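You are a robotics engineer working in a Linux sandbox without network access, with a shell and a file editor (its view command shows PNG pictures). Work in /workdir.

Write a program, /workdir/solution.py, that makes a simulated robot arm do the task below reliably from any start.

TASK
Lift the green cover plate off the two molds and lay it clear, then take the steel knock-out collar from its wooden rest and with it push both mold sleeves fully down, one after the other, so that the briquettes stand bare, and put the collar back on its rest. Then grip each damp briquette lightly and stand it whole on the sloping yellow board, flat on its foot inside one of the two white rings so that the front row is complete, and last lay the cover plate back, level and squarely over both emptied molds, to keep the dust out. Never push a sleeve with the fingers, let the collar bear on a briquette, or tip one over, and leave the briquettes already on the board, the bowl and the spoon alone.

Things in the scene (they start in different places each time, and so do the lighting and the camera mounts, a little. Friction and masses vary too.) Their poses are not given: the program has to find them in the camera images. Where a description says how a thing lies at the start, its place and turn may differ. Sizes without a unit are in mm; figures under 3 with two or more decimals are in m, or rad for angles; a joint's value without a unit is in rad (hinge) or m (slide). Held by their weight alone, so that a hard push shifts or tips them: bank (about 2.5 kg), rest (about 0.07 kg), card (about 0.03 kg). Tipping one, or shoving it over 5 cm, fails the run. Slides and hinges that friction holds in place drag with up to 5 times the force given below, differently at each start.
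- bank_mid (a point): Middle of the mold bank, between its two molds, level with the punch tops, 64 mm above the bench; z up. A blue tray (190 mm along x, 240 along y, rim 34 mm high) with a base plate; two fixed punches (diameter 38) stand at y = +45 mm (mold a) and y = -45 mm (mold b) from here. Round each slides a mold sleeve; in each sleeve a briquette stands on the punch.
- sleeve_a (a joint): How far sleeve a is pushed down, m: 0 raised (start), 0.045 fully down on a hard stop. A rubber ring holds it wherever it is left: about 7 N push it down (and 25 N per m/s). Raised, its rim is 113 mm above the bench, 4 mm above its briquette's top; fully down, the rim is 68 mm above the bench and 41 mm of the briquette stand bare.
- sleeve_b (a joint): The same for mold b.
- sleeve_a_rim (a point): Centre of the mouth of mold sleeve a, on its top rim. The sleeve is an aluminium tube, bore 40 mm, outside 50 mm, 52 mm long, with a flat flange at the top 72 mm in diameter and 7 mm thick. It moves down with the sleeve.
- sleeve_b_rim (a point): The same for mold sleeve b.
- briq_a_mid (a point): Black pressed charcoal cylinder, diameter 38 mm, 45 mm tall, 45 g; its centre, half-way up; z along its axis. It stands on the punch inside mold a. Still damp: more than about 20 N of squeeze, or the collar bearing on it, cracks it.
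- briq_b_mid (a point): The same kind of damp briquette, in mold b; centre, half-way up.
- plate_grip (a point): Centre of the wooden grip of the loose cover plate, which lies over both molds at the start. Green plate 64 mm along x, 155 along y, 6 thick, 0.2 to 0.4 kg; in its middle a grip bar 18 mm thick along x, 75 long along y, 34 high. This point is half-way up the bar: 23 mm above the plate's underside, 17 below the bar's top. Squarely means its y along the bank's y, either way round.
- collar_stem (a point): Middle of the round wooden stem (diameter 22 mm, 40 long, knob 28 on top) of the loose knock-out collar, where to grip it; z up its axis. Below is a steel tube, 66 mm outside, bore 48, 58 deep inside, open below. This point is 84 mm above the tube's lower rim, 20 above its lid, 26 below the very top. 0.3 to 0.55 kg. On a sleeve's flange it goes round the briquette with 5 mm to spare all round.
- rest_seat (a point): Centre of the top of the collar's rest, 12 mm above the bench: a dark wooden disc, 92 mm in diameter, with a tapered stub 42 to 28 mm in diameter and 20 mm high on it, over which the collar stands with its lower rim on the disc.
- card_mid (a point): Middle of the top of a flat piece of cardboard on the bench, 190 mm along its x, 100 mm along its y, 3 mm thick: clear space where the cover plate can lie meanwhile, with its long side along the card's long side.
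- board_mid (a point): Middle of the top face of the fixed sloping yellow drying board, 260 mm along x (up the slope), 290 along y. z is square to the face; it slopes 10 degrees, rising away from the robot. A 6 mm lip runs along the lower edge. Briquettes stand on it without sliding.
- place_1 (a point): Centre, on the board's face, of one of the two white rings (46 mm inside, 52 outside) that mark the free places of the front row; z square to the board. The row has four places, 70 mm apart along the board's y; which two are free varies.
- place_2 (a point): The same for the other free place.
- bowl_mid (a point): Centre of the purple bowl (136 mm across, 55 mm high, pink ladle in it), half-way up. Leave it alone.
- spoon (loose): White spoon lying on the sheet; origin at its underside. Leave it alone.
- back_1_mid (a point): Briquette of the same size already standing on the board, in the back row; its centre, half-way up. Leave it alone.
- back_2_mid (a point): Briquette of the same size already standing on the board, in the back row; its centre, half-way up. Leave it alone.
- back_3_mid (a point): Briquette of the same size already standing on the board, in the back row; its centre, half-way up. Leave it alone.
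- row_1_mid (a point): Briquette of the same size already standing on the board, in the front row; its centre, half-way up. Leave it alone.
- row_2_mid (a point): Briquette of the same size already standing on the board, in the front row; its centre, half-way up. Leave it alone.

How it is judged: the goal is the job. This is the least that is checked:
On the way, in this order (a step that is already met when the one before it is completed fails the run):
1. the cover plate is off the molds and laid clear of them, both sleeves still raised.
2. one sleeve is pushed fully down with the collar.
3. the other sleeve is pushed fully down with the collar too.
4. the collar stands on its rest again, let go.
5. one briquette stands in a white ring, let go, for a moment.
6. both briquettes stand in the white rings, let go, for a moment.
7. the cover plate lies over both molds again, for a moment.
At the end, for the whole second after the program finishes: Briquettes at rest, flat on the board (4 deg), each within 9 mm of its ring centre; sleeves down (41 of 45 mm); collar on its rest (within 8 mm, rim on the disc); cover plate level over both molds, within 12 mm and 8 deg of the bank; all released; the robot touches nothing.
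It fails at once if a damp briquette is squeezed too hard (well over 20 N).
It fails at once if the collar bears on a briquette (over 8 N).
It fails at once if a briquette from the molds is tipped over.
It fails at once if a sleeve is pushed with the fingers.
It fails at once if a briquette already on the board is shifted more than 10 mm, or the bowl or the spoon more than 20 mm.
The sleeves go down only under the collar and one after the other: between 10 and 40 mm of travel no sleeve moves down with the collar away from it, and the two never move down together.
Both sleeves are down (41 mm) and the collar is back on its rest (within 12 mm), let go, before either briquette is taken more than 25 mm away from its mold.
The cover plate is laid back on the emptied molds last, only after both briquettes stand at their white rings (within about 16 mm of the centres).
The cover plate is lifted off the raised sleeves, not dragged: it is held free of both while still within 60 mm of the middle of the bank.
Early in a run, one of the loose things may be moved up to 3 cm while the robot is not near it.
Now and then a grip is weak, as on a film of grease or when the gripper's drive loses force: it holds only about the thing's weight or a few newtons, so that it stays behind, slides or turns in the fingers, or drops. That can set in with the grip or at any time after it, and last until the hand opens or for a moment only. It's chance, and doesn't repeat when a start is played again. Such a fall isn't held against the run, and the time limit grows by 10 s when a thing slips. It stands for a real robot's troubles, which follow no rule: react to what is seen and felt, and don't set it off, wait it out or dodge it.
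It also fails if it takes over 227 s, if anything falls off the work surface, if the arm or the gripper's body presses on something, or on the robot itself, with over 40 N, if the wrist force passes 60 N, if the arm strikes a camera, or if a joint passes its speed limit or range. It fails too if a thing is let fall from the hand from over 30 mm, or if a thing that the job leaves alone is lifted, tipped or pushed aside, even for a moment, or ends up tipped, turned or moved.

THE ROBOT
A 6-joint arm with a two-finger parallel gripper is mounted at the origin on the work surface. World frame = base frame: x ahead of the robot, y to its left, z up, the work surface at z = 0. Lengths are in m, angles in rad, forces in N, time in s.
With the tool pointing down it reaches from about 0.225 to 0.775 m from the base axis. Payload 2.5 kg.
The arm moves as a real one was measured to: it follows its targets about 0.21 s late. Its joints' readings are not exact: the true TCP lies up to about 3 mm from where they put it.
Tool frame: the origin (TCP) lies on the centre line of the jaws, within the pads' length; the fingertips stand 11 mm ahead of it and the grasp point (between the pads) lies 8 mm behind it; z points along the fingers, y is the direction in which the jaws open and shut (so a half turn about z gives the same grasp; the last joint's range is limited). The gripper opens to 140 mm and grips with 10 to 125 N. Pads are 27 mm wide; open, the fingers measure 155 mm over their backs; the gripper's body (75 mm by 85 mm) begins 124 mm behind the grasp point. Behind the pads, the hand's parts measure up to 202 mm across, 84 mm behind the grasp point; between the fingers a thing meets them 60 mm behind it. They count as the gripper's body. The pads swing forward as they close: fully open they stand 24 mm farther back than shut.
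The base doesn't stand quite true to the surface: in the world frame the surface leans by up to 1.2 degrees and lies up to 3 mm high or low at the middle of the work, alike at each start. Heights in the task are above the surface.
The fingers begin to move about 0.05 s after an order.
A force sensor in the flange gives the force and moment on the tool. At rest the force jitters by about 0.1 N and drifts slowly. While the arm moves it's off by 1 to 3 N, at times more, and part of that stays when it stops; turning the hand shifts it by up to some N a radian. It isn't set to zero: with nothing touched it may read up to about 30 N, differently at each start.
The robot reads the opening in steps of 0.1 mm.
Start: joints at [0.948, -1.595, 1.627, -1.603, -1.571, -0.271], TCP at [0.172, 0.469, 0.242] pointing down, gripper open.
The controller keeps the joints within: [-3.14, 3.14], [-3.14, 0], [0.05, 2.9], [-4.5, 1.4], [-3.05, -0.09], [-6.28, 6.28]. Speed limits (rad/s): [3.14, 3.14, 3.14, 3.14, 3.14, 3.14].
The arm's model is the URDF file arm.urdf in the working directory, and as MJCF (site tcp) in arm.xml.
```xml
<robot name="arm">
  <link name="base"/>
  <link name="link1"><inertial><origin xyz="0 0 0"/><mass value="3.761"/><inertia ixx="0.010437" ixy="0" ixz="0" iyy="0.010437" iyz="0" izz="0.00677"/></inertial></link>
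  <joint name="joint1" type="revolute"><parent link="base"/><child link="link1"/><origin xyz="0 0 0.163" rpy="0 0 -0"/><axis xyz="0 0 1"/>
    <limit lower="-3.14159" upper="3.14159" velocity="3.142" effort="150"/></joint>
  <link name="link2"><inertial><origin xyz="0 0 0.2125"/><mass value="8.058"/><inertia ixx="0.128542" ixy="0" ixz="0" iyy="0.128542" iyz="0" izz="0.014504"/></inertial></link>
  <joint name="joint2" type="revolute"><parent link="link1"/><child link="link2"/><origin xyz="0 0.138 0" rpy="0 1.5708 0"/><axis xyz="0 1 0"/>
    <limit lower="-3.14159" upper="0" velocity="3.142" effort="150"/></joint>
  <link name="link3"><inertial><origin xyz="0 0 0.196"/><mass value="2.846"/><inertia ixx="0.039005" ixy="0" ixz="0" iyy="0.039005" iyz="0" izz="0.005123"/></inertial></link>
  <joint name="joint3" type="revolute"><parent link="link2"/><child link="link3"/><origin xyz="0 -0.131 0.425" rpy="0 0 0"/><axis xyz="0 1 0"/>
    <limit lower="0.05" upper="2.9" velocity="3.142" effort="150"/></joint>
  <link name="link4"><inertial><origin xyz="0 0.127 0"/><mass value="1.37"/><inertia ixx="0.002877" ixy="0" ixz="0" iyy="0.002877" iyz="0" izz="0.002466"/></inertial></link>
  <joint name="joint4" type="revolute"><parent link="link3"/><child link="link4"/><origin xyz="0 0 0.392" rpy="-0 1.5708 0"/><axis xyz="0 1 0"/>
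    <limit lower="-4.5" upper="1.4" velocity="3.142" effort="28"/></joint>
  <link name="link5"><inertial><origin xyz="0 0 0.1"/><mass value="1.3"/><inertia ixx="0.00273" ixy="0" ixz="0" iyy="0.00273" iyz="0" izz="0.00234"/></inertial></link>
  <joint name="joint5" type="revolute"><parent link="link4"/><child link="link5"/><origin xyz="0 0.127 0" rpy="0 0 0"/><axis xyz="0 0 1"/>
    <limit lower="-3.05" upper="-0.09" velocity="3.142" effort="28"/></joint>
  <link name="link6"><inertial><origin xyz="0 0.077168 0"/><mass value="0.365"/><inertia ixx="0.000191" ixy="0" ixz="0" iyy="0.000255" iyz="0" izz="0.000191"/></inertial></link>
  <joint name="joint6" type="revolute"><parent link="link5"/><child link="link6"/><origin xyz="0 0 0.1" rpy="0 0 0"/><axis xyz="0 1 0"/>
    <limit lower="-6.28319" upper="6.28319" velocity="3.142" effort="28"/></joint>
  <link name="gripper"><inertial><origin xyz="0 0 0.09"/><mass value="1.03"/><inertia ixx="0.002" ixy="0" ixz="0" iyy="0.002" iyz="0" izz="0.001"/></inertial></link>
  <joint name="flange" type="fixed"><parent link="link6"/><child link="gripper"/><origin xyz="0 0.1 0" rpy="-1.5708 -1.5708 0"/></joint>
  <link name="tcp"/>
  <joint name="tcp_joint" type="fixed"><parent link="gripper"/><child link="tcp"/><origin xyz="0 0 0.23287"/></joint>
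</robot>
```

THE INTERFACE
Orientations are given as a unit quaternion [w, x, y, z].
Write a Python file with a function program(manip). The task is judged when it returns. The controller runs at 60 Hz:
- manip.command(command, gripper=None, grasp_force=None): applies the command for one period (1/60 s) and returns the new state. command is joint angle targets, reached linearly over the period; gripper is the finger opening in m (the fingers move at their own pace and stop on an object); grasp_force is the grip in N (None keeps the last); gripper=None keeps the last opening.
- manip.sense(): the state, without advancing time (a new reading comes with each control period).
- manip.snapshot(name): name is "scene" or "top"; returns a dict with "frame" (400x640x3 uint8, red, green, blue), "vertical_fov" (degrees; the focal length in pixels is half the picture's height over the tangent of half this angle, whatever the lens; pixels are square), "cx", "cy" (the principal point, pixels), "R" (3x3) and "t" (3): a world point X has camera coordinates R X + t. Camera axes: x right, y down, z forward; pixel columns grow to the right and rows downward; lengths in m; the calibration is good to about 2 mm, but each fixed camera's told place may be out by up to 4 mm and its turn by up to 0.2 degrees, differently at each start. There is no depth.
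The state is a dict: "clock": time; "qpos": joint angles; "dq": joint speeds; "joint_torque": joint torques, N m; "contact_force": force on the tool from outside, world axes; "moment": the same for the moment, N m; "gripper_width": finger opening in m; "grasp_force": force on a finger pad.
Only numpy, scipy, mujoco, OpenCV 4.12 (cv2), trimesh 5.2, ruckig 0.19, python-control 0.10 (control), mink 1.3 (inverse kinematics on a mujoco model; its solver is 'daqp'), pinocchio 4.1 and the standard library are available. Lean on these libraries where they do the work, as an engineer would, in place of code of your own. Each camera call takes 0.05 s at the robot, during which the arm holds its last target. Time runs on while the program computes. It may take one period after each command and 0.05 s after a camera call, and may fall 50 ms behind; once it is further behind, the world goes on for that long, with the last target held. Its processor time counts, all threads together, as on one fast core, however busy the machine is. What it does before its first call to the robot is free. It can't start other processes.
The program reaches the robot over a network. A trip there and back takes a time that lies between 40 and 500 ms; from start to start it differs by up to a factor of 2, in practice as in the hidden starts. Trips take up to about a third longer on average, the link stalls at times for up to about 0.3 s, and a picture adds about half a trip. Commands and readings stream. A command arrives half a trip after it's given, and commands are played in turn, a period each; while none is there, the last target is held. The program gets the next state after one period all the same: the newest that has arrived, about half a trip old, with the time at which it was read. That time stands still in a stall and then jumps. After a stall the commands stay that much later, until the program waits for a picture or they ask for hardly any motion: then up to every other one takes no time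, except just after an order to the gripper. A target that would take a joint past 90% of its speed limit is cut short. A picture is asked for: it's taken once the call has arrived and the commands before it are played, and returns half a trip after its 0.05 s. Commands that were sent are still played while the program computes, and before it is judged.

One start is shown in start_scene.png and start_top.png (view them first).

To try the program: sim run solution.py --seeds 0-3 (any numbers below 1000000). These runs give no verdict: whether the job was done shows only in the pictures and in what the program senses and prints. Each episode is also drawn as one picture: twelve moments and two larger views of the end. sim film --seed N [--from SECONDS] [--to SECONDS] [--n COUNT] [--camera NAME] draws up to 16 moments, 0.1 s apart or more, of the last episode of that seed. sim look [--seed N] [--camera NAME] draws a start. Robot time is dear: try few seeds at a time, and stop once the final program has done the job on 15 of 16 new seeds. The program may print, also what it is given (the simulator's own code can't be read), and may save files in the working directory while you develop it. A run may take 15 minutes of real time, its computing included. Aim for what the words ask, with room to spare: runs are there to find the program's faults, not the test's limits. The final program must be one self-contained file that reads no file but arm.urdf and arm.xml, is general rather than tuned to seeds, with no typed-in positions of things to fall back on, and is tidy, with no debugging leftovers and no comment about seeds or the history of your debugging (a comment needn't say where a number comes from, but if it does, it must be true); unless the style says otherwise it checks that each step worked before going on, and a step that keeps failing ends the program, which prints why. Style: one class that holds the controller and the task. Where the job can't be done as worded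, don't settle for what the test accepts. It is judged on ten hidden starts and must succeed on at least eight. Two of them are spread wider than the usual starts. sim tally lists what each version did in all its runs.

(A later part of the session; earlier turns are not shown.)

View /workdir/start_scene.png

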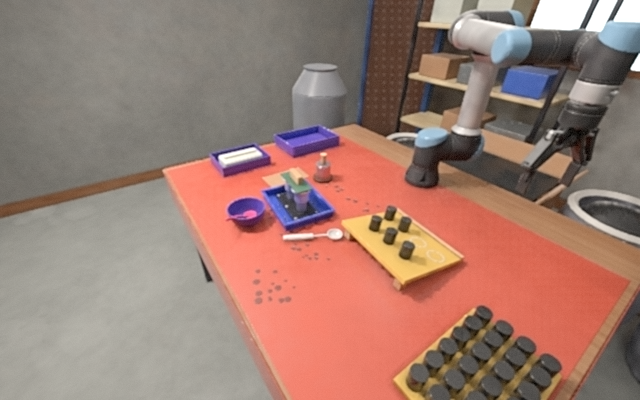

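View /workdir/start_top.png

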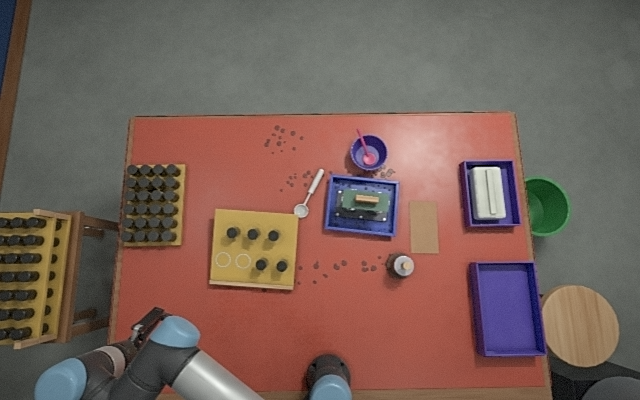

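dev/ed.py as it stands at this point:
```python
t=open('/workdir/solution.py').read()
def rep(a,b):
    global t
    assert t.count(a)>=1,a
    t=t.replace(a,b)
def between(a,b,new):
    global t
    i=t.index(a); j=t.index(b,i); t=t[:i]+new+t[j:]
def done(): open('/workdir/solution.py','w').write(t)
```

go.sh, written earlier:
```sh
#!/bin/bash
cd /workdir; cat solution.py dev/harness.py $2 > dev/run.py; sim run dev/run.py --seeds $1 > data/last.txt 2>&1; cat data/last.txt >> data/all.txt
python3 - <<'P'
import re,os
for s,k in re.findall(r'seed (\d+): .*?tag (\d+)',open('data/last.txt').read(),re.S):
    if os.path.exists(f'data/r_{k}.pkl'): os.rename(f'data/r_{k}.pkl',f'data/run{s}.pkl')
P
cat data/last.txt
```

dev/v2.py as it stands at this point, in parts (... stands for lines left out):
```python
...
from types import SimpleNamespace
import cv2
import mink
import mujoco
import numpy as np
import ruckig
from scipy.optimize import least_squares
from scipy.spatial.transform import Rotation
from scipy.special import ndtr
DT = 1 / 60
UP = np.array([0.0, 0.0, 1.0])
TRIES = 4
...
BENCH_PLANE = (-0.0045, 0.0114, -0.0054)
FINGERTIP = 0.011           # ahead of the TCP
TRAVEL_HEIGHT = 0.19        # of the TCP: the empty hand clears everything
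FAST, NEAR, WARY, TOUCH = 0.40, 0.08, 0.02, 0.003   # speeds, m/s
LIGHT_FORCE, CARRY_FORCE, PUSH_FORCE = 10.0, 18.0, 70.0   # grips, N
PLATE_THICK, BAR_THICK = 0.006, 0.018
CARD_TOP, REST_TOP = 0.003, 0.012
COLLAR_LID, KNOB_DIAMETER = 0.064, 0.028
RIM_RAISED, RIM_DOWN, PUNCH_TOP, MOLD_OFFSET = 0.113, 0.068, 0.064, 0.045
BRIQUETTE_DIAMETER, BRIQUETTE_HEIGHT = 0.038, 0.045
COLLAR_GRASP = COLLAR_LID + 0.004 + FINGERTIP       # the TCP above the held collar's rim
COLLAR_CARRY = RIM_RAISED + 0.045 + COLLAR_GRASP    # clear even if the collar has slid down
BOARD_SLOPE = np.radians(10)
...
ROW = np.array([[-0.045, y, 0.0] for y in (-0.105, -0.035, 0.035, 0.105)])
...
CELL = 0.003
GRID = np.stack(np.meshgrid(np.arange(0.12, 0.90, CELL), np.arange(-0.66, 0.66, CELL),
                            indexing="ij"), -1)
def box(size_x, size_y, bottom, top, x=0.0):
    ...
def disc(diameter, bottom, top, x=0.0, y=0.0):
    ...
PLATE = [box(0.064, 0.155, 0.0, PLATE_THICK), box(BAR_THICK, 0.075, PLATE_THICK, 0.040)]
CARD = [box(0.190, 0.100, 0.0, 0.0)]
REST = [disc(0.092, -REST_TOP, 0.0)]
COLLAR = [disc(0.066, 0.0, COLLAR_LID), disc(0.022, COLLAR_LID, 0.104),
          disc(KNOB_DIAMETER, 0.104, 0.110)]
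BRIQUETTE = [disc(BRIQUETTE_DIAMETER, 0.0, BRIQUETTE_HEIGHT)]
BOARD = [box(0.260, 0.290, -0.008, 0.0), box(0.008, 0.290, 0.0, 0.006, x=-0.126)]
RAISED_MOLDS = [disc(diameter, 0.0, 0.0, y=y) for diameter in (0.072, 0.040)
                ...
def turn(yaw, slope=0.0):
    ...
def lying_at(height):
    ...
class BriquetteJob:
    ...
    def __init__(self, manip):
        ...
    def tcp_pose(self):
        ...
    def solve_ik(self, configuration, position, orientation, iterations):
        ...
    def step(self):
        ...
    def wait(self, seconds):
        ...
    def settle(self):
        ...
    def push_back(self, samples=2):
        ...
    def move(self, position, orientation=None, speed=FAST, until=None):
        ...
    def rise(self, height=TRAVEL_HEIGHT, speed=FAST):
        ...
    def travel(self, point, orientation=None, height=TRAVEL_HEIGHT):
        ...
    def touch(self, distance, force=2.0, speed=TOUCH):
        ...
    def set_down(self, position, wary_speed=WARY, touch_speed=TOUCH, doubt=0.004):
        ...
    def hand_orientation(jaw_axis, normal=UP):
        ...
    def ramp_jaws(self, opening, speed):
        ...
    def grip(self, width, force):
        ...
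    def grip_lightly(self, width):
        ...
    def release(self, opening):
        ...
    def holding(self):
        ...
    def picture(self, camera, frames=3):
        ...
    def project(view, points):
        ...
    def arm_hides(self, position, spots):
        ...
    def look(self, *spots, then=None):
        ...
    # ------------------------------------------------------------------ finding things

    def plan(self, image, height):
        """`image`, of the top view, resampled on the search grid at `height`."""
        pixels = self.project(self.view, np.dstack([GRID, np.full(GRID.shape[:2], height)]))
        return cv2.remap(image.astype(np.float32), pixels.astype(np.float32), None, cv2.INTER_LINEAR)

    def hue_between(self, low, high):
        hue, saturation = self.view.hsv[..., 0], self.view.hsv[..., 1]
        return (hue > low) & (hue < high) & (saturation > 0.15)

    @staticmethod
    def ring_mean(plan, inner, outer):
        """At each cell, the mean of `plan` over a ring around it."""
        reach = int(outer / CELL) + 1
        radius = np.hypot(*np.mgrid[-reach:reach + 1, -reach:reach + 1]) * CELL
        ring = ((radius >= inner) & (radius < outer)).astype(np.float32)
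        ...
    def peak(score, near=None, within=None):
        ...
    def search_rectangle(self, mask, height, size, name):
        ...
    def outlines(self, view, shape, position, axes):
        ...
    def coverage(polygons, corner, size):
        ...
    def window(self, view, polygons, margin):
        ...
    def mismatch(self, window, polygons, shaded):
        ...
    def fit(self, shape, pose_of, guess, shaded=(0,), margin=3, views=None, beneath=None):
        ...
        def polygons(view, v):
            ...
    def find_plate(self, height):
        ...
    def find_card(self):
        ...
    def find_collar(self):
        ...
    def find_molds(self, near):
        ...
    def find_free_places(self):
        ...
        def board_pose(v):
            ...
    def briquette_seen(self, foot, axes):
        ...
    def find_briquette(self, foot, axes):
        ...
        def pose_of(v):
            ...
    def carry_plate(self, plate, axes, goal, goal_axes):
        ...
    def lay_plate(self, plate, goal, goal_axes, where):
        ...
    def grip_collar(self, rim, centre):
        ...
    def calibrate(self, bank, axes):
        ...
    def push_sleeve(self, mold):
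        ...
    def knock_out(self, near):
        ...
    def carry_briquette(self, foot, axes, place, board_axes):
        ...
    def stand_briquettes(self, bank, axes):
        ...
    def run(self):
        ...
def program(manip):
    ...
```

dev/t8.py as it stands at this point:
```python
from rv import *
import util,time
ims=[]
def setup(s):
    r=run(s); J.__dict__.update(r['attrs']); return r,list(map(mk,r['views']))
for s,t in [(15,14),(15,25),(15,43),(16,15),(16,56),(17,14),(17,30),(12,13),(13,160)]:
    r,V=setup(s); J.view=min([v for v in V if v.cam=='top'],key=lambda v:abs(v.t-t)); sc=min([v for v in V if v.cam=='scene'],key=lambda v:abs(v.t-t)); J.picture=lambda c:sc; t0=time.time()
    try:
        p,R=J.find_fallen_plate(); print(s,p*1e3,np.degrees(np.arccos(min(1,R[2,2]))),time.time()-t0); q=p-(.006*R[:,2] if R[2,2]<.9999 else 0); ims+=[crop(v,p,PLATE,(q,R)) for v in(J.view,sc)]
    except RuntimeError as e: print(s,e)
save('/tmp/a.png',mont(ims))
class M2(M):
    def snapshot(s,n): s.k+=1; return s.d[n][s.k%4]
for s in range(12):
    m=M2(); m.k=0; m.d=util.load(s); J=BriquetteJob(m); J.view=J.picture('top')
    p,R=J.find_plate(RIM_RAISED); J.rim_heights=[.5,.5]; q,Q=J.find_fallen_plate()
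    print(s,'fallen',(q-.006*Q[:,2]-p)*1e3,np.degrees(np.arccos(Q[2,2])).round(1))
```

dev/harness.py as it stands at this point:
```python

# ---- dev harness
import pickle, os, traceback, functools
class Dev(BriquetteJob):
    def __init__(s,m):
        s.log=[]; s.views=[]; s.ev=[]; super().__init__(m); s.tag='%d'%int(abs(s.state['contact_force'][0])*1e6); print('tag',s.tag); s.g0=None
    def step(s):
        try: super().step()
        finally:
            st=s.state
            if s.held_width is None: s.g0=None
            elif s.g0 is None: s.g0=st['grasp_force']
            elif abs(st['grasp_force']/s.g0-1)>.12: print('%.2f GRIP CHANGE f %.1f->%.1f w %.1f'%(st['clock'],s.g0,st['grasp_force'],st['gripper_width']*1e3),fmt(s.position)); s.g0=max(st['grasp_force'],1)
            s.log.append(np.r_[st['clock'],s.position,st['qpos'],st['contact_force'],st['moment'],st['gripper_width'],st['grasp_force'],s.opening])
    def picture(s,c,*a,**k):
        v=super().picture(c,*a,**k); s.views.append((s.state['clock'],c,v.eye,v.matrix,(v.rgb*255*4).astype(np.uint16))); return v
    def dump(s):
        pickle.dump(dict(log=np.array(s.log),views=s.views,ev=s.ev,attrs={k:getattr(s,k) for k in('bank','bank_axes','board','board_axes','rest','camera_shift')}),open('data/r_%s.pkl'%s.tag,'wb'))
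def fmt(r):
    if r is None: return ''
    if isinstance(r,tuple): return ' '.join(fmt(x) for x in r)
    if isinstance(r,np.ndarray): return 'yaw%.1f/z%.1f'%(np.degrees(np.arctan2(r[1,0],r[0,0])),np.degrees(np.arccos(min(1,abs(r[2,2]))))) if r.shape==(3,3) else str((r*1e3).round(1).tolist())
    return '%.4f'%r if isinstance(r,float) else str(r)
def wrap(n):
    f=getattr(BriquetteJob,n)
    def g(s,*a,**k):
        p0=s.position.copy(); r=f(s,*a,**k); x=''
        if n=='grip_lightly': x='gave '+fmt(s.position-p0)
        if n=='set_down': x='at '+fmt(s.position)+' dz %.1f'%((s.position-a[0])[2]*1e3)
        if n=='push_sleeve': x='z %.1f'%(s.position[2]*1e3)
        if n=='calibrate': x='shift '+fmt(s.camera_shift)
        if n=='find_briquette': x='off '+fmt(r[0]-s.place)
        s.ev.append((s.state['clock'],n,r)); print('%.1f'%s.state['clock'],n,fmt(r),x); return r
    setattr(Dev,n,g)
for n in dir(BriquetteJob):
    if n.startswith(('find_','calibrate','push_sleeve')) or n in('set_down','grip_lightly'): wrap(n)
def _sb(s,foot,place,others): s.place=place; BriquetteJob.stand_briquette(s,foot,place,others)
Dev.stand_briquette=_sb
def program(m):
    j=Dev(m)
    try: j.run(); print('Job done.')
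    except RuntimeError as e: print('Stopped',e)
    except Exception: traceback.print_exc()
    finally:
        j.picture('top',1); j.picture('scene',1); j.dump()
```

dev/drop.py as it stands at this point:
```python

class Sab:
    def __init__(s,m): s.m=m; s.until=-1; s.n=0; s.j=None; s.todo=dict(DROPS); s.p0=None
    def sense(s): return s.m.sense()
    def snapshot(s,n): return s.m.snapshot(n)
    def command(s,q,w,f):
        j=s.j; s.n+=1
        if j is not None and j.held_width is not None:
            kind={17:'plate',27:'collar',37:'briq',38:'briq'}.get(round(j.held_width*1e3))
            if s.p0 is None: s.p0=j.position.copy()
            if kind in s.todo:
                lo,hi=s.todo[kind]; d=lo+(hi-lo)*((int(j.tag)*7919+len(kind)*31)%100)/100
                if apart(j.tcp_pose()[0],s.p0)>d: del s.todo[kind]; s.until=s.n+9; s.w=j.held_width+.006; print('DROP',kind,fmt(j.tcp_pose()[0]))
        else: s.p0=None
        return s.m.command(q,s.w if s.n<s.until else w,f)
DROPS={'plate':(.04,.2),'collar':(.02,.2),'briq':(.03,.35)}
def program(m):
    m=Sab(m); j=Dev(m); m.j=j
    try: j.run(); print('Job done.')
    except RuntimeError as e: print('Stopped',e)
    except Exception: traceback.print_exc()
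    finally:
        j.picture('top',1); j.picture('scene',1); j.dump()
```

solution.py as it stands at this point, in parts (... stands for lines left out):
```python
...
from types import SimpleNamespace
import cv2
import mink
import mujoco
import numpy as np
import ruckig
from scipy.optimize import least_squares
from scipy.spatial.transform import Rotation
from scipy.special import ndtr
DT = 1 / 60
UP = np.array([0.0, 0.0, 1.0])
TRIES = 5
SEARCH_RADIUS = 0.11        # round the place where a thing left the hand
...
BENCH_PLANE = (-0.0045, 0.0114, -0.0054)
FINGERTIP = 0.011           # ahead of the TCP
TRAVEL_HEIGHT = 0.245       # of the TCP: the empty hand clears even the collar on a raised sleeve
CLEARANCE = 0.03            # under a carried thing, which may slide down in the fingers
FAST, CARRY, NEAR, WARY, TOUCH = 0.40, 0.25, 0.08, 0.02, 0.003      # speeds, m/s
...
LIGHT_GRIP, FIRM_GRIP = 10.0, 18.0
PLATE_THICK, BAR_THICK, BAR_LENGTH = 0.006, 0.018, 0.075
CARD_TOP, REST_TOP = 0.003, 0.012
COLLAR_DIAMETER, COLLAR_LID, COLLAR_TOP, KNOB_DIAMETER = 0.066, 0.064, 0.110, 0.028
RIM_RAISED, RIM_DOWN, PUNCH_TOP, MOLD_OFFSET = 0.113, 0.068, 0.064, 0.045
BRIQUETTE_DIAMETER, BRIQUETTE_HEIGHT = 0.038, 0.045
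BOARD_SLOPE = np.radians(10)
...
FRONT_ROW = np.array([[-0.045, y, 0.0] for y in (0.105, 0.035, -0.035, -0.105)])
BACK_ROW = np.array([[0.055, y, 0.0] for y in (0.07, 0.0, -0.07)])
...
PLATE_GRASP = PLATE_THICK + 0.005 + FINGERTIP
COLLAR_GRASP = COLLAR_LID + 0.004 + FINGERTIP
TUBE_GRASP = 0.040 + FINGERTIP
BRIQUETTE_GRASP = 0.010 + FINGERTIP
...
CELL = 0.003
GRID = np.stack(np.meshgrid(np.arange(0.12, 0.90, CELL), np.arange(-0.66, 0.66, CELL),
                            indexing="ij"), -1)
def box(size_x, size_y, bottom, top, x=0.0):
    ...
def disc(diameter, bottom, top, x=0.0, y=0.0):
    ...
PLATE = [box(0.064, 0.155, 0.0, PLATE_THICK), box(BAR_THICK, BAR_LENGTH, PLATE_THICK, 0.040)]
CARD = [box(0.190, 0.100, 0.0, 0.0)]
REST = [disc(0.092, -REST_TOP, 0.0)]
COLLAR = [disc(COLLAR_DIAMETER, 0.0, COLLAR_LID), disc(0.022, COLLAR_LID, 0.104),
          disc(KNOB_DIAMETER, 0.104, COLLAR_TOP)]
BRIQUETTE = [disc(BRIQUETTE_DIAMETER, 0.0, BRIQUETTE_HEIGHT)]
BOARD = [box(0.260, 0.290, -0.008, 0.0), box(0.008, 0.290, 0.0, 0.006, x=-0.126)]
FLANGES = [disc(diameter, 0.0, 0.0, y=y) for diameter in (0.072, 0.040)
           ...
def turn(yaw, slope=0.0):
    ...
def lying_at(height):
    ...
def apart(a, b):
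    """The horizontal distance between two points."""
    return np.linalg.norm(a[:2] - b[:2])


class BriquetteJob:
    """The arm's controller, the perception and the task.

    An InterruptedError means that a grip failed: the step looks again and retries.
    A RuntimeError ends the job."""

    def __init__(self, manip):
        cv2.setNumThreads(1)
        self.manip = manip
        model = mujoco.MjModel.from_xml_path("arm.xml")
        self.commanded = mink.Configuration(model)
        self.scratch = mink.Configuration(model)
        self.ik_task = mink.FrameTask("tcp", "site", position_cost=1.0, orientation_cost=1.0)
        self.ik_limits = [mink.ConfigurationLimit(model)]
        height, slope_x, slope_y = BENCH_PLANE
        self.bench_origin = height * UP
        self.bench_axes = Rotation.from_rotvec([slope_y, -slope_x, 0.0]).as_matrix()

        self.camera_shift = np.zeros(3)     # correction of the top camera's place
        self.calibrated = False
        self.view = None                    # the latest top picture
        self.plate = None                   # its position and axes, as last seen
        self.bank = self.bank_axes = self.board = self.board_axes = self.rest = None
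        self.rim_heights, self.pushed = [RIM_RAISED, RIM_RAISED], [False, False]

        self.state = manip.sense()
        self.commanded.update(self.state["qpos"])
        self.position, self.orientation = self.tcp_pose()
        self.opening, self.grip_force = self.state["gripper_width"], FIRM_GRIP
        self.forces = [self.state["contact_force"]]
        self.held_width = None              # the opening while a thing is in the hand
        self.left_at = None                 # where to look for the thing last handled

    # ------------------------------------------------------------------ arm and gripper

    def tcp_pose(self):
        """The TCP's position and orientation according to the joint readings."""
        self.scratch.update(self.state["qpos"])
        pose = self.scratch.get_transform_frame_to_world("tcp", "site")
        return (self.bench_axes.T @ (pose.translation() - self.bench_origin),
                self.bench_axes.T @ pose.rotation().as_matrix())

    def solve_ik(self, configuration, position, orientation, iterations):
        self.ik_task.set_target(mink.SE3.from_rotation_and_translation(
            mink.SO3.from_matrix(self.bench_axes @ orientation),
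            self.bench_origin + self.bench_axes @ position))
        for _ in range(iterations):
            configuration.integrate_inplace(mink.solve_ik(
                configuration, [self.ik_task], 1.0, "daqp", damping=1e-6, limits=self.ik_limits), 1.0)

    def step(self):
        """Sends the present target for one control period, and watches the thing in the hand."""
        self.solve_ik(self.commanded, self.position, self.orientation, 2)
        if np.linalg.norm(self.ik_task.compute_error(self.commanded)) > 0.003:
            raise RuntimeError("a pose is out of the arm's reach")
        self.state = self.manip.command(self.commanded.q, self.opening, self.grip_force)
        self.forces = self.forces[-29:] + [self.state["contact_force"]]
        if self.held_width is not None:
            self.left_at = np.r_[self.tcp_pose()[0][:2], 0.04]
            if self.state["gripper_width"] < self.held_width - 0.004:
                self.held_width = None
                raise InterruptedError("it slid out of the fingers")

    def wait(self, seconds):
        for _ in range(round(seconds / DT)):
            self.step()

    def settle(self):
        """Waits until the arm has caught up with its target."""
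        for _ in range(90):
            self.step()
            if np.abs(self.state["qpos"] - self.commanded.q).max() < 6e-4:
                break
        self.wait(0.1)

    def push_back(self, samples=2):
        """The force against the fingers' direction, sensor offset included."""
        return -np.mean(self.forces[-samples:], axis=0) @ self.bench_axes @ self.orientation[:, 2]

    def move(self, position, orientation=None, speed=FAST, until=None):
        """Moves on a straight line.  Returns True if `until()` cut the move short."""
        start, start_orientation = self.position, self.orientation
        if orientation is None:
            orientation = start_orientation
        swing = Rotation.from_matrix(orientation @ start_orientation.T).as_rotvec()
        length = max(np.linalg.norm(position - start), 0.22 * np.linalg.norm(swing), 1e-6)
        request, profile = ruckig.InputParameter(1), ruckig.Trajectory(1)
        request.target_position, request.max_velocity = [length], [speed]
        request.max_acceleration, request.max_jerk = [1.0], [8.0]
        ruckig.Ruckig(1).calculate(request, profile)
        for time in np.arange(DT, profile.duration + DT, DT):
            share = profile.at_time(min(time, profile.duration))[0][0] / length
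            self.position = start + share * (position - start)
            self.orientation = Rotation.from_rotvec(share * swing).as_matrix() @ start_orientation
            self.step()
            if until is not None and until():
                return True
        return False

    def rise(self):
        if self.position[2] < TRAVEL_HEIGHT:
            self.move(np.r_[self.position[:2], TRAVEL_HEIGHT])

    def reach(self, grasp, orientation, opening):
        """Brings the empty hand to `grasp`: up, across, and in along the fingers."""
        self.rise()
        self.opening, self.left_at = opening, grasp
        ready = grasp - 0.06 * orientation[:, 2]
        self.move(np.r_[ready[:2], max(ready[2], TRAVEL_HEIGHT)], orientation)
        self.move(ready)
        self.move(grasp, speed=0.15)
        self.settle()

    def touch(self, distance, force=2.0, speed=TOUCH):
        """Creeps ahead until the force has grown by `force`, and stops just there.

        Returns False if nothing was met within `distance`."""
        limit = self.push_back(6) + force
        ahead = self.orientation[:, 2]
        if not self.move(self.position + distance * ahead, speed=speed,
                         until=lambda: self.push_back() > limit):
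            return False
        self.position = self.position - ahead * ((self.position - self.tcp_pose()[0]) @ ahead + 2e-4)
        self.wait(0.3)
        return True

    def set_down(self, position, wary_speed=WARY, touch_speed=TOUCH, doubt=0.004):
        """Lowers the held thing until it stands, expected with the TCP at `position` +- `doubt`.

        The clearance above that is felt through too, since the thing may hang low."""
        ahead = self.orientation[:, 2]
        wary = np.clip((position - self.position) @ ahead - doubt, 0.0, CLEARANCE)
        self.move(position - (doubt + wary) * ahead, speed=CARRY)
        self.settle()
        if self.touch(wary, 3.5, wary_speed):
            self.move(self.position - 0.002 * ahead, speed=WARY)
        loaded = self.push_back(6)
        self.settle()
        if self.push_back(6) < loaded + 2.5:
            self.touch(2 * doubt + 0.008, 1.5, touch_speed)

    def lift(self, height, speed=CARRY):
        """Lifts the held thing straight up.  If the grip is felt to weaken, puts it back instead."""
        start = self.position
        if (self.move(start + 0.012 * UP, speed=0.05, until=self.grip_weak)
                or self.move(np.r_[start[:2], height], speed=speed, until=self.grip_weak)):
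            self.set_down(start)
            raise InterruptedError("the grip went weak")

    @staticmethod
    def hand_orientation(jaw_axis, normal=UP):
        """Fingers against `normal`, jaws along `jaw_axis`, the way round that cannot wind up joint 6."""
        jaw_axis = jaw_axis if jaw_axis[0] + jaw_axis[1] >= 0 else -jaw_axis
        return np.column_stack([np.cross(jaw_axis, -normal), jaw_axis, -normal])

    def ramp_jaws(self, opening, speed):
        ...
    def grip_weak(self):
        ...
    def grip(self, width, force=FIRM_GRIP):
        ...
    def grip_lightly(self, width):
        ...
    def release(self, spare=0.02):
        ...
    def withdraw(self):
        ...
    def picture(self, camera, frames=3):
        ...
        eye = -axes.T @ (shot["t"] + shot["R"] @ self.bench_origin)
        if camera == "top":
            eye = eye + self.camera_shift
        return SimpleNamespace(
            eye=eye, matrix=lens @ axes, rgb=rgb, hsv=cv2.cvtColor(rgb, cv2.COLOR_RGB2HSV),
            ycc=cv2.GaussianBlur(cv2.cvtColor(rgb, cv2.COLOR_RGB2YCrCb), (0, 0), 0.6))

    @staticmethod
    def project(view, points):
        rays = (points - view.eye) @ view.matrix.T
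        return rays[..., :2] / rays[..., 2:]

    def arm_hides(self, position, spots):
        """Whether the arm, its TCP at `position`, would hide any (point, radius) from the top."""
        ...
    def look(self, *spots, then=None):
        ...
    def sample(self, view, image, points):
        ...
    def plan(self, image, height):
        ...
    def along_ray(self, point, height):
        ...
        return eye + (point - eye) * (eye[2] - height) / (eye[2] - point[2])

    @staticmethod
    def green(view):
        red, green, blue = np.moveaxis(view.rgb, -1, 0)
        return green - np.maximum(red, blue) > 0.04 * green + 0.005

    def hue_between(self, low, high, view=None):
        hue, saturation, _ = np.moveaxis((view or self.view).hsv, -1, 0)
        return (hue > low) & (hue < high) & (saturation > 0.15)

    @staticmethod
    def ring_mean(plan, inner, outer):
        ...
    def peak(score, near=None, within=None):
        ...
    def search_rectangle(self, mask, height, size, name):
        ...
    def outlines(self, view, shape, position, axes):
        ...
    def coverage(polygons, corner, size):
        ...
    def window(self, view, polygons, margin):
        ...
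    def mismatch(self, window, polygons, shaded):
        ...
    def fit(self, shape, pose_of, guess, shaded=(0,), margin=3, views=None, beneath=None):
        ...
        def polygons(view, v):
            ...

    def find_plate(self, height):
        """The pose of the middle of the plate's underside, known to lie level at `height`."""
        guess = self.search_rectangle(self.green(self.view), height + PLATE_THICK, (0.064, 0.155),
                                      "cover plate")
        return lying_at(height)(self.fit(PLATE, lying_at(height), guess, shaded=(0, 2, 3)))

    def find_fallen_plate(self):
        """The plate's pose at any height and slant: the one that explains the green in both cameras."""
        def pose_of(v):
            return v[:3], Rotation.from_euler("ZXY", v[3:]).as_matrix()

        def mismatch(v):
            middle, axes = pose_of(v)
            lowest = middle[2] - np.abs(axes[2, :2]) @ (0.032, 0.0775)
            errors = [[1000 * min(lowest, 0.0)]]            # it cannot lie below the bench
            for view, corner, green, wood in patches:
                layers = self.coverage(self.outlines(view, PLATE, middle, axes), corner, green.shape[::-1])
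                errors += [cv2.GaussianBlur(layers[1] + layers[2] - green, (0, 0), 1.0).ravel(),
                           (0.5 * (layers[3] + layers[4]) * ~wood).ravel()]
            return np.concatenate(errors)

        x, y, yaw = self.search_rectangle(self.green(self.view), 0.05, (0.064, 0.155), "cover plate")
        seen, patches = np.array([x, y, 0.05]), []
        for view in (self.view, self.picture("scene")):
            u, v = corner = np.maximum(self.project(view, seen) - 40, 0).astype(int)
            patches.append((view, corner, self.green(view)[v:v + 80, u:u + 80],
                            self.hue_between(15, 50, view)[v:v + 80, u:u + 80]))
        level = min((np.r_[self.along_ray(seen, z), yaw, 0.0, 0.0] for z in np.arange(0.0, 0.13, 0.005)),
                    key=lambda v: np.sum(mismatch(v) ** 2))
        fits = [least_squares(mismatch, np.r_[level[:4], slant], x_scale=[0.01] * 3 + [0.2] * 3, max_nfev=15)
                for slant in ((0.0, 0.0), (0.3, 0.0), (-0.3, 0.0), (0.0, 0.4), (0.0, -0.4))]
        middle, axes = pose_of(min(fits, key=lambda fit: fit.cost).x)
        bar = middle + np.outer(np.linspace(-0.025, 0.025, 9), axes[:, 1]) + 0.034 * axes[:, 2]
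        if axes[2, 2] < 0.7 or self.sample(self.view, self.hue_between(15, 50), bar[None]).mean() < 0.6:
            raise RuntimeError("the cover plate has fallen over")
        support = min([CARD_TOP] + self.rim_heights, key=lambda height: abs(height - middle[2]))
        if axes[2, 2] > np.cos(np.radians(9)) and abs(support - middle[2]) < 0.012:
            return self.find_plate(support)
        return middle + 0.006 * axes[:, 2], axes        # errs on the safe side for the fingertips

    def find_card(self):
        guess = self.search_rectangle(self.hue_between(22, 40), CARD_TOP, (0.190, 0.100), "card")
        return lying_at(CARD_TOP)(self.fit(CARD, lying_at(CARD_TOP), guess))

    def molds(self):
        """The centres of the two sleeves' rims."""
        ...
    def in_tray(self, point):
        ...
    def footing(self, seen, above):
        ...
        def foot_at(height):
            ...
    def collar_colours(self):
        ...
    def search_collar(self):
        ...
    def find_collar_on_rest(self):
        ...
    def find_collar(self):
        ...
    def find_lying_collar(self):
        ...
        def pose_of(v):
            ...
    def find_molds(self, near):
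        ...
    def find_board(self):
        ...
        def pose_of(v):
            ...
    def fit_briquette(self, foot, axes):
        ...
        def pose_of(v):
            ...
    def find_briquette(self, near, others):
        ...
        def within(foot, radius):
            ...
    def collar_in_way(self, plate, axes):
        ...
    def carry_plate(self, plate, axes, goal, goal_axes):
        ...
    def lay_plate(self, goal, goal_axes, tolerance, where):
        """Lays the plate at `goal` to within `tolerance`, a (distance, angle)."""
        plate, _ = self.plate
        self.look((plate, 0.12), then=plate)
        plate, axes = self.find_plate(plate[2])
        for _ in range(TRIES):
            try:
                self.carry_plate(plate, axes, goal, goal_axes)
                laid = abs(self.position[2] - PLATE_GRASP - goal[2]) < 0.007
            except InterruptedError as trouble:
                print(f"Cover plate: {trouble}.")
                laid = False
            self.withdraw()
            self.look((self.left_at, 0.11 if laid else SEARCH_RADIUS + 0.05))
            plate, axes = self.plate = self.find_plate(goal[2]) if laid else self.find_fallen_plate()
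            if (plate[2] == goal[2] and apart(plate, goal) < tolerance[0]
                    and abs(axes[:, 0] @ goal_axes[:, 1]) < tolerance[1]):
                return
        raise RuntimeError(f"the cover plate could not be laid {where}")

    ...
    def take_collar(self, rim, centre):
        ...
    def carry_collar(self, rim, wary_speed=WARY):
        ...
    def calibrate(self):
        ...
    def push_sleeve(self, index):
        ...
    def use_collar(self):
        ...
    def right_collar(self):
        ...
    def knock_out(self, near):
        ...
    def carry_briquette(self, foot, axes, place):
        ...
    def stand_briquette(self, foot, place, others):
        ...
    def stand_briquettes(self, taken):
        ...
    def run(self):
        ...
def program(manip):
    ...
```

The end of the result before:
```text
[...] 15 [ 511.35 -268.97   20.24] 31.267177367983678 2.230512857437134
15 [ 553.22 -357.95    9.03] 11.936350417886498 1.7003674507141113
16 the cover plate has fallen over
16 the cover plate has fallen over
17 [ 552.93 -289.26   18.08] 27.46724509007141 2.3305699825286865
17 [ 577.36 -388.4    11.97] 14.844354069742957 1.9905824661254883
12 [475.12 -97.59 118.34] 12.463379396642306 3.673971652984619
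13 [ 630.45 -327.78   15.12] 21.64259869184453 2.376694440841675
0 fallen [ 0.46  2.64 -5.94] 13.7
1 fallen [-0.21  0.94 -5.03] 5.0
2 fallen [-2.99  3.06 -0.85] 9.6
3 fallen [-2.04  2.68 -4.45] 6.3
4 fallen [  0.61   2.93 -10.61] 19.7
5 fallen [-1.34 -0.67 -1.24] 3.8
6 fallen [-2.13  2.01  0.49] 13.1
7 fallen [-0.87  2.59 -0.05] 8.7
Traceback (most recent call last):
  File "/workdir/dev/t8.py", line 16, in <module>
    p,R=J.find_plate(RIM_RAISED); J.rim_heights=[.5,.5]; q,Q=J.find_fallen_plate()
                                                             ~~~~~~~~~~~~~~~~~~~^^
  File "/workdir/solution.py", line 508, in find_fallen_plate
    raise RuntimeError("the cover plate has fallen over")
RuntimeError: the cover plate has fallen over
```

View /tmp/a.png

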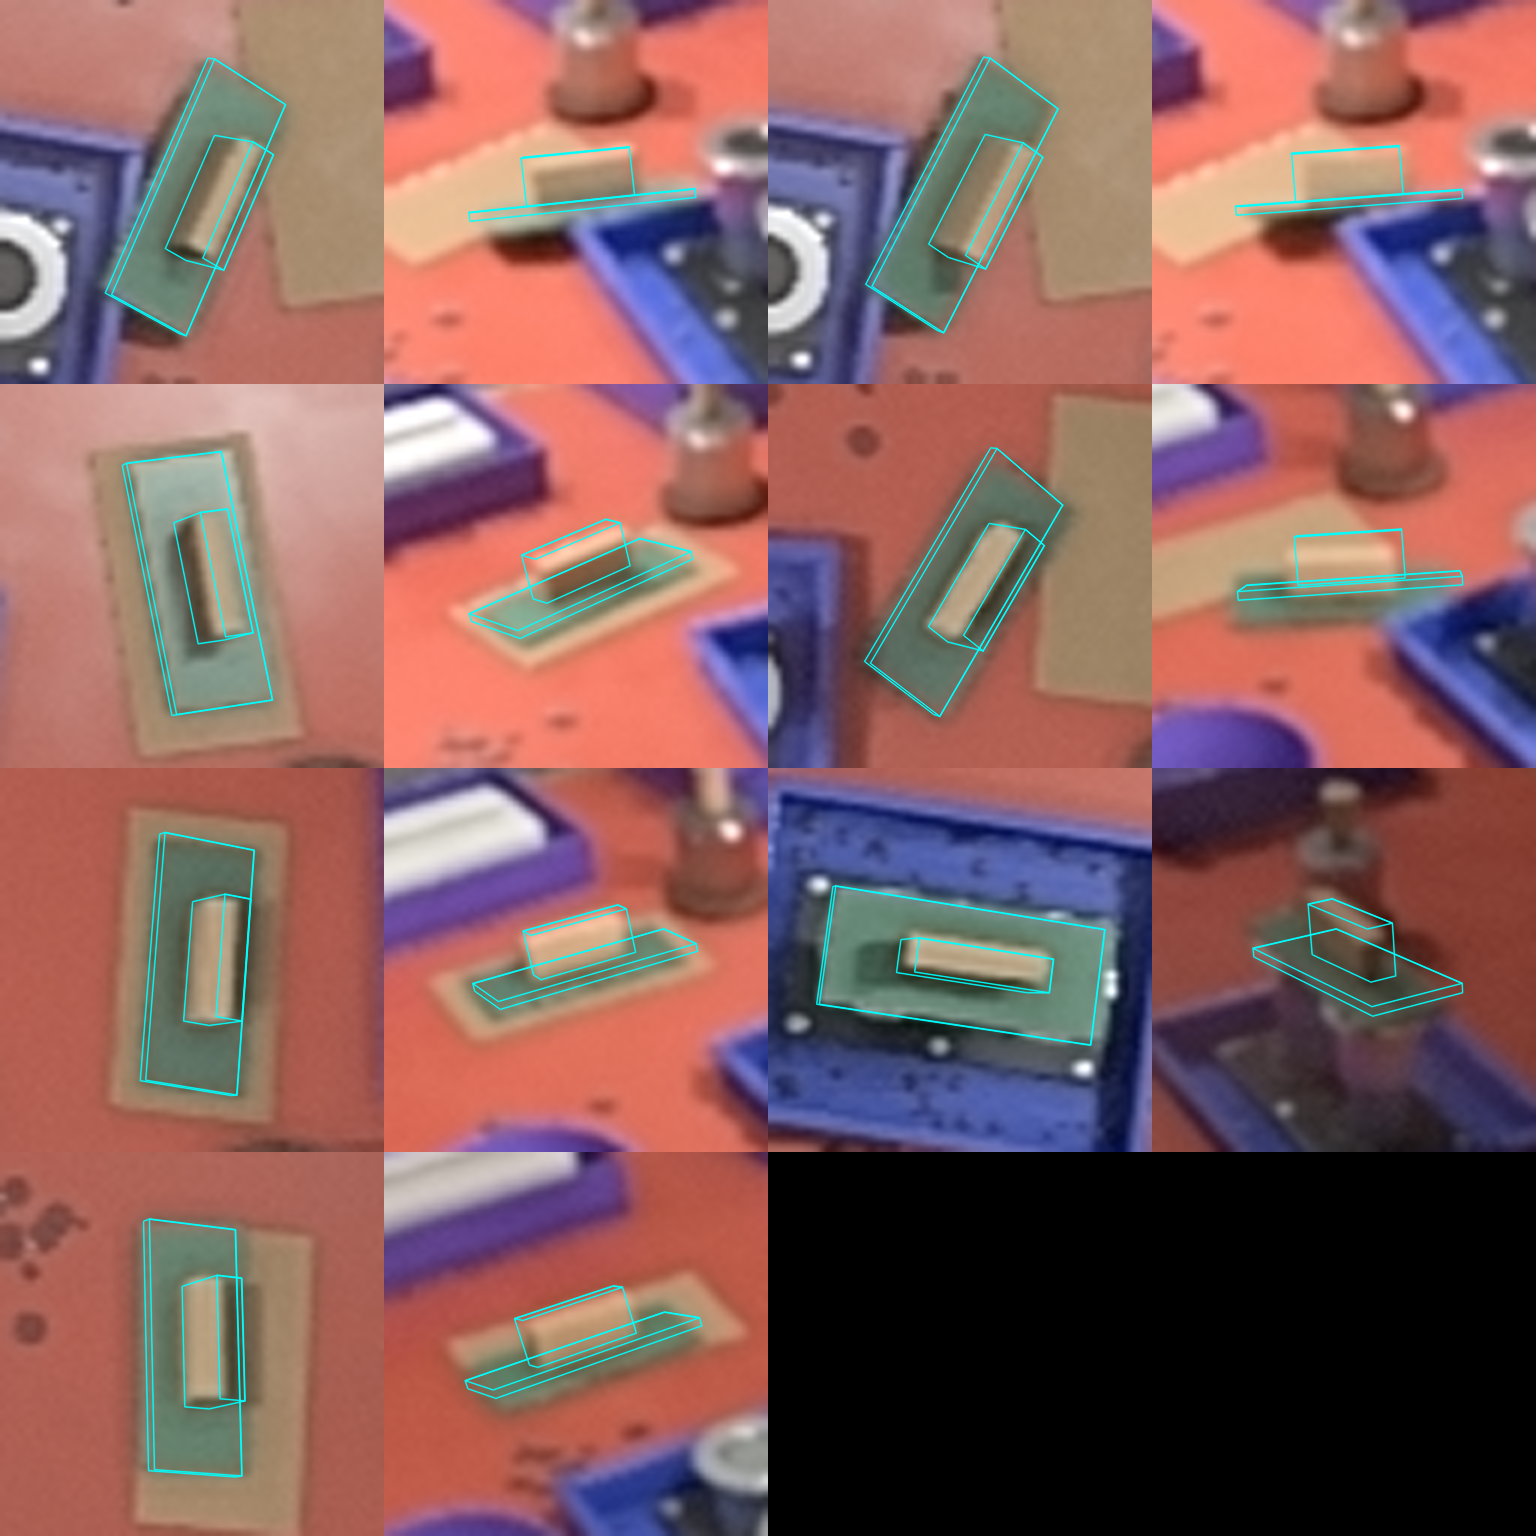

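```bash
cd /workdir/dev; python3 - <<'E'
from ed import *
between("    def find_fallen_plate","    def find_card",'''    def find_fallen_plate(self):
        """The pose of a plate that left the hand: where it lay before, or at any height and slant."""
        def pose_of(v):
            return v[:3], Rotation.from_euler("ZXY", v[3:]).as_matrix()

        before, before_axes = self.plate
        middle, axes = self.find_plate(before[2])
        if before_axes[2, 2] > 0.999 and apart(middle, before) < 0.012:
            return middle, axes
        side = self.picture("scene")
        middles = np.array([self.along_ray(middle, z) for z in np.arange(0.0, 0.13, 0.004)])
        face = np.mgrid[-0.028:0.029:0.008, -0.07:0.071:0.01, 0.006:0.007].reshape(3, -1).T @ axes.T
        share = self.sample(side, self.green(side), middles[:, None] + face).mean(1)
        guess = np.r_[middles[share.argmax()], np.arctan2(axes[1, 0], axes[0, 0]), 0.0, 0.0]
        for _ in range(2):
            guess = self.fit(PLATE, pose_of, guess, shaded=(0, 2), margin=4, views=[self.view, side])
        middle, axes = pose_of(guess)
        bar = middle + np.outer(np.linspace(-0.025, 0.025, 9), axes[:, 1]) + 0.028 * axes[:, 2]
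        if axes[2, 2] < 0.7 or self.sample(self.view, self.hue_between(15, 50), bar[None]).mean() < 0.6:
            raise RuntimeError("the cover plate has fallen over")
        support = min([CARD_TOP] + self.rim_heights, key=lambda height: abs(height - middle[2]))
        if axes[2, 2] > np.cos(np.radians(7)) and abs(support - middle[2]) < 0.012:
            return self.find_plate(support)
        middle[2] = max(middle[2], np.abs(axes[2, :2]) @ (0.032, 0.0775))      # not below the bench
        return middle + 0.005 * axes[:, 2], axes        # errs on the safe side for the fingertips

''')
between("    def hue_between","    @staticmethod\n    def ring_mean",'''    def hue_between(self, low, high):
        hue, saturation, _ = np.moveaxis(self.view.hsv, -1, 0)
        return (hue > low) & (hue < high) & (saturation > 0.15)

''')
rep("        plate, axes = self.find_plate(plate[2])\n        for _","        plate, axes = self.plate = self.find_plate(plate[2])\n        for _")
done()
E
sed -i "s/J.picture=lambda c:sc; t0/J.picture=lambda c:sc; J.plate=(np.array([0,0,.113]),np.eye(3)); t0/; s/J.rim_heights=\[.5,.5\];/J.rim_heights=[.5,.5]; J.plate=(np.array([0,0,.003]),np.eye(3));/" t8.py;  OMP_NUM_THREADS=1 python3 t8.py
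sed -i "s/elif abs(st\['grasp_force'\]\/s.g0-1)>.12:/elif abs(max(st['grasp_force'],1)\/s.g0-1)>.12:/" harness.py
sed "s/^DROPS=.*/DROPS={'collar':(.035,.09)}/; s/    try: j.run()/    def stop(t): raise RuntimeError('test over')\n    j.stand_briquettes=stop\n    try: j.run()/" drop.py > drop2.py
cd ..; time dev/go.sh 15,18,19,20 dev/drop2.py | grep -v -e drawn -e " 0.0 find"
```

```text
15 [ 513.21 -265.04   23.54] 17.925361404995773 2.380959987640381
15 [ 509.73 -268.42   17.9 ] 9.163076019204523 1.6936006546020508
15 [ 553.4  -358.73    3.  ] 0.0 1.8780403137207031
16 the cover plate has fallen over
16 the cover plate has fallen over
17 the cover plate is not to be seen
17 [ 575.74 -388.39    3.  ] 0.0 1.6860616207122803
12 [476.15 -99.77 113.  ] 8.537736462515939e-07 1.850548505783081
13 [ 631.48 -328.02    3.  ] 0.0 1.9029805660247803
0 fallen [ 1.42 -0.74 -4.19] 1.6
1 fallen [ 2.31 -1.38 -9.48] 1.2
2 fallen [-0.58  0.47 -0.74] 1.8
3 fallen [-0.83  0.24 -3.21] 2.4
4 fallen [ 1.15 -1.59 -5.35] 3.7
5 fallen [-0.23 -1.02 -3.34] 2.4
6 fallen [ 1.11 -1.44 -3.75] 1.8
7 fallen [-1.05  1.11  3.  ] 1.5
8 fallen [ 1.23  0.04 -4.21] 1.5
9 fallen [-0.82  0.6   0.52] 1.1
10 fallen [ 1.41 -1.04 -6.8 ] 1.8
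11 fallen [ 1.14 -1.24 -4.13] 2.1
seed 15: ran (134.73 s, 1.3 s of it while the program computed)
  peaks (forces smoothed over 0.04 s; joint_speed as a share of its limit): {'wrist_N': 35.03, 'joint_speed': 0.62}
  printed:
    tag 1785005
    4.2 find_plate [474.9, -89.9, 113.0] yaw-11.2/z0.0 
    16.5 set_down  at [547.2, -356.5, 26.2] dz 1.2
    20.6 find_plate [544.1, -359.5, 3.0] yaw-84.9/z0.0 
    22.5 find_collar_on_rest [400.6, -426.3, 12.0] 
    22.5 find_molds [475.0, -90.2, 0.0] yaw-11.3/z0.0 
    DROP collar [418.4, -347.4, 221.7]
    35.92 GRIP CHANGE f 17.5->0.2 w 27.5 [441.4, -240.1, 222.0]
    Collar: it slid out of the fingers.
    39.2 find_collar [458.5, -290.2, 0.0] 
    59.9 set_down  at [483.8, -46.1, 190.4] dz -1.6
    63.2 find_collar [487.4, -49.6, 113.0] 
    66.6 calibrate  shift [-3.6, 3.6, -0.0]
    69.51 GRIP CHANGE f 17.5->19.7 w 26.2 [480.2, -42.5, 210.3]
    69.86 GRIP CHANGE f 19.7->22.1 w 26.2 [480.2, -42.5, 203.3]
    70.19 GRIP CHANGE f 22.1->24.9 w 26.2 [480.2, -42.5, 196.7]
    70.61 GRIP CHANGE f 24.9->27.9 w 26.2 [480.2, -42.5, 196.0]
    73.7 set_down  at [480.2, -42.5, 189.9] dz -2.1
    73.71 GRIP CHANGE f 27.9->24.5 w 26.6 [480.2, -42.5, 189.9]
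    83.3 push_sleeve  z 144.6
    83.61 GRIP CHANGE f 24.5->21.2 w 26.6 [480.2, -42.5, 154.7]
    83.79 GRIP CHANGE f 21.2->18.5 w 26.6 [480.2, -42.5, 157.0]
    91.5 set_down  at [462.7, -130.8, 208.9] dz 16.9
    94.03 GRIP CHANGE f 18.5->20.8 w 25.6 [462.7, -130.8, 172.1]
    94.42 GRIP CHANGE f 20.8->23.3 w 25.6 [462.7, -130.8, 167.8]
    94.76 GRIP CHANGE f 23.3->26.1 w 25.6 [462.7, -130.8, 166.8]
    96.28 GRIP CHANGE f 26.1->29.3 w 25.6 [462.7, -130.8, 164.7]
    Collar: the sleeve did not reach its stop.
    100.1 find_collar [478.6, -116.1, 71.8] 
    Collar: the jaws did not take hold.
    108.8 find_collar [474.4, -113.5, 71.8] 
    Collar: the jaws did not take hold.
    117.4 find_collar [458.9, -121.7, 71.8] 
    122.15 GRIP CHANGE f 16.4->18.5 w 26.3 [458.9, -121.7, 200.1]
    125.73 GRIP CHANGE f 18.5->20.7 w 26.5 [462.7, -130.8, 167.1]
    128.1 set_down  at [462.7, -130.8, 173.2] dz 22.4
    Collar: the sleeve did not reach its stop.
    132.9 find_collar [647.6, -267.7, 0.0] 
    Stopped the sleeves could not be knocked out and the collar put back
seed 18: ran (120.39 s, 0.79 s of it while the program computed)
  peaks (forces smoothed over 0.04 s; joint_speed as a share of its limit): {'wrist_N': 13.14, 'joint_speed': 0.86}
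  printed:
    tag 4694869
    3.8 find_plate [542.4, -131.8, 113.0] yaw6.3/z0.0 
    15.8 set_down  at [595.5, -318.4, 26.0] dz 1.0
    19.9 find_plate [593.8, -318.7, 3.0] yaw86.3/z0.0 
    21.7 find_collar_on_rest [444.8, -341.0, 12.0] 
    21.7 find_molds [543.0, -131.8, 0.0] yaw6.4/z0.0 
    DROP collar [475.9, -257.8, 221.5]
    35.16 GRIP CHANGE f 17.5->0.2 w 27.5 [510.5, -162.0, 222.0]
    Collar: it slid out of the fingers.
    38.5 find_collar  
    38.5 find_lying_collar [217.0, -109.4, 33.0] [-621.7, -783.3, 0.0] 
    48.4 set_down  at [263.6, -50.7, 107.0] dz 4.0
    52.1 find_collar [268.5, -48.3, 0.0] 
    72.1 set_down  at [538.0, -87.1, 192.7] dz 0.7
    75.4 find_collar [538.5, -87.7, 113.0] 
    78.7 calibrate  shift [-0.5, 0.6, -0.0]
    84.6 set_down  at [537.5, -86.5, 192.4] dz 0.4
    91.3 push_sleeve  z 147.5
    100.2 set_down  at [547.6, -175.9, 186.8] dz -5.2
    106.2 push_sleeve  z 147.7
    114.9 set_down  at [444.8, -341.0, 91.9] dz 0.9
    118.7 find_collar_on_rest [443.9, -339.3, 12.0] 
    118.7 find_collar [443.9, -339.3, 12.0] 
    Stopped test over
seed 19: ran (107.27 s, 1.44 s of it while the program computed)
  peaks (forces smoothed over 0.04 s; joint_speed as a share of its limit): {'wrist_N': 14.24, 'joint_speed': 0.57}
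  printed:
    tag 3674081
    4.5 find_plate [557.4, -143.8, 113.0] yaw-11.4/z0.0 
    16.6 set_down  at [587.5, -389.6, 26.1] dz 1.1
    20.8 find_plate [594.1, -387.4, 3.0] yaw85.5/z0.0 
    22.6 find_collar_on_rest [335.2, -409.5, 12.0] 
    22.6 find_molds [557.4, -143.8, 0.0] yaw-10.9/z0.0 
    DROP collar [364.9, -370.3, 221.7]
    35.92 GRIP CHANGE f 17.5->0.2 w 27.5 [424.1, -290.0, 222.0]
    Collar: it slid out of the fingers.
    39.2 find_collar [407.3, -317.5, 0.0] 
    59.2 set_down  at [565.9, -99.6, 192.1] dz 0.1
    62.5 find_collar [571.1, -98.7, 113.0] 
    65.9 calibrate  shift [-5.2, -0.9, -0.0]
    72.0 set_down  at [560.7, -100.5, 192.4] dz 0.4
    79.1 push_sleeve  z 147.4
    86.0 set_down  at [543.8, -188.8, 192.4] dz 0.4
    93.1 push_sleeve  z 147.5
    101.8 set_down  at [335.2, -409.5, 91.9] dz 0.9
    105.6 find_collar_on_rest [332.9, -409.7, 12.0] 
    105.6 find_collar [332.9, -409.7, 12.0] 
    Stopped test over
seed 20: ran (22.12 s, 0.95 s of it while the program computed)
  peaks (forces smoothed over 0.04 s; joint_speed as a share of its limit): {'wrist_N': 4.1, 'joint_speed': 0.44}
  printed:
    tag 9387055
    4.4 find_plate [542.4, -115.1, 113.0] yaw-0.4/z0.0 
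    16.1 set_down  at [615.5, -370.2, 26.1] dz 1.1
    Stopped the cover plate is not to be seen
4 run

real	7m17.754s
user	0m0.108s
sys	0m0.065s
```

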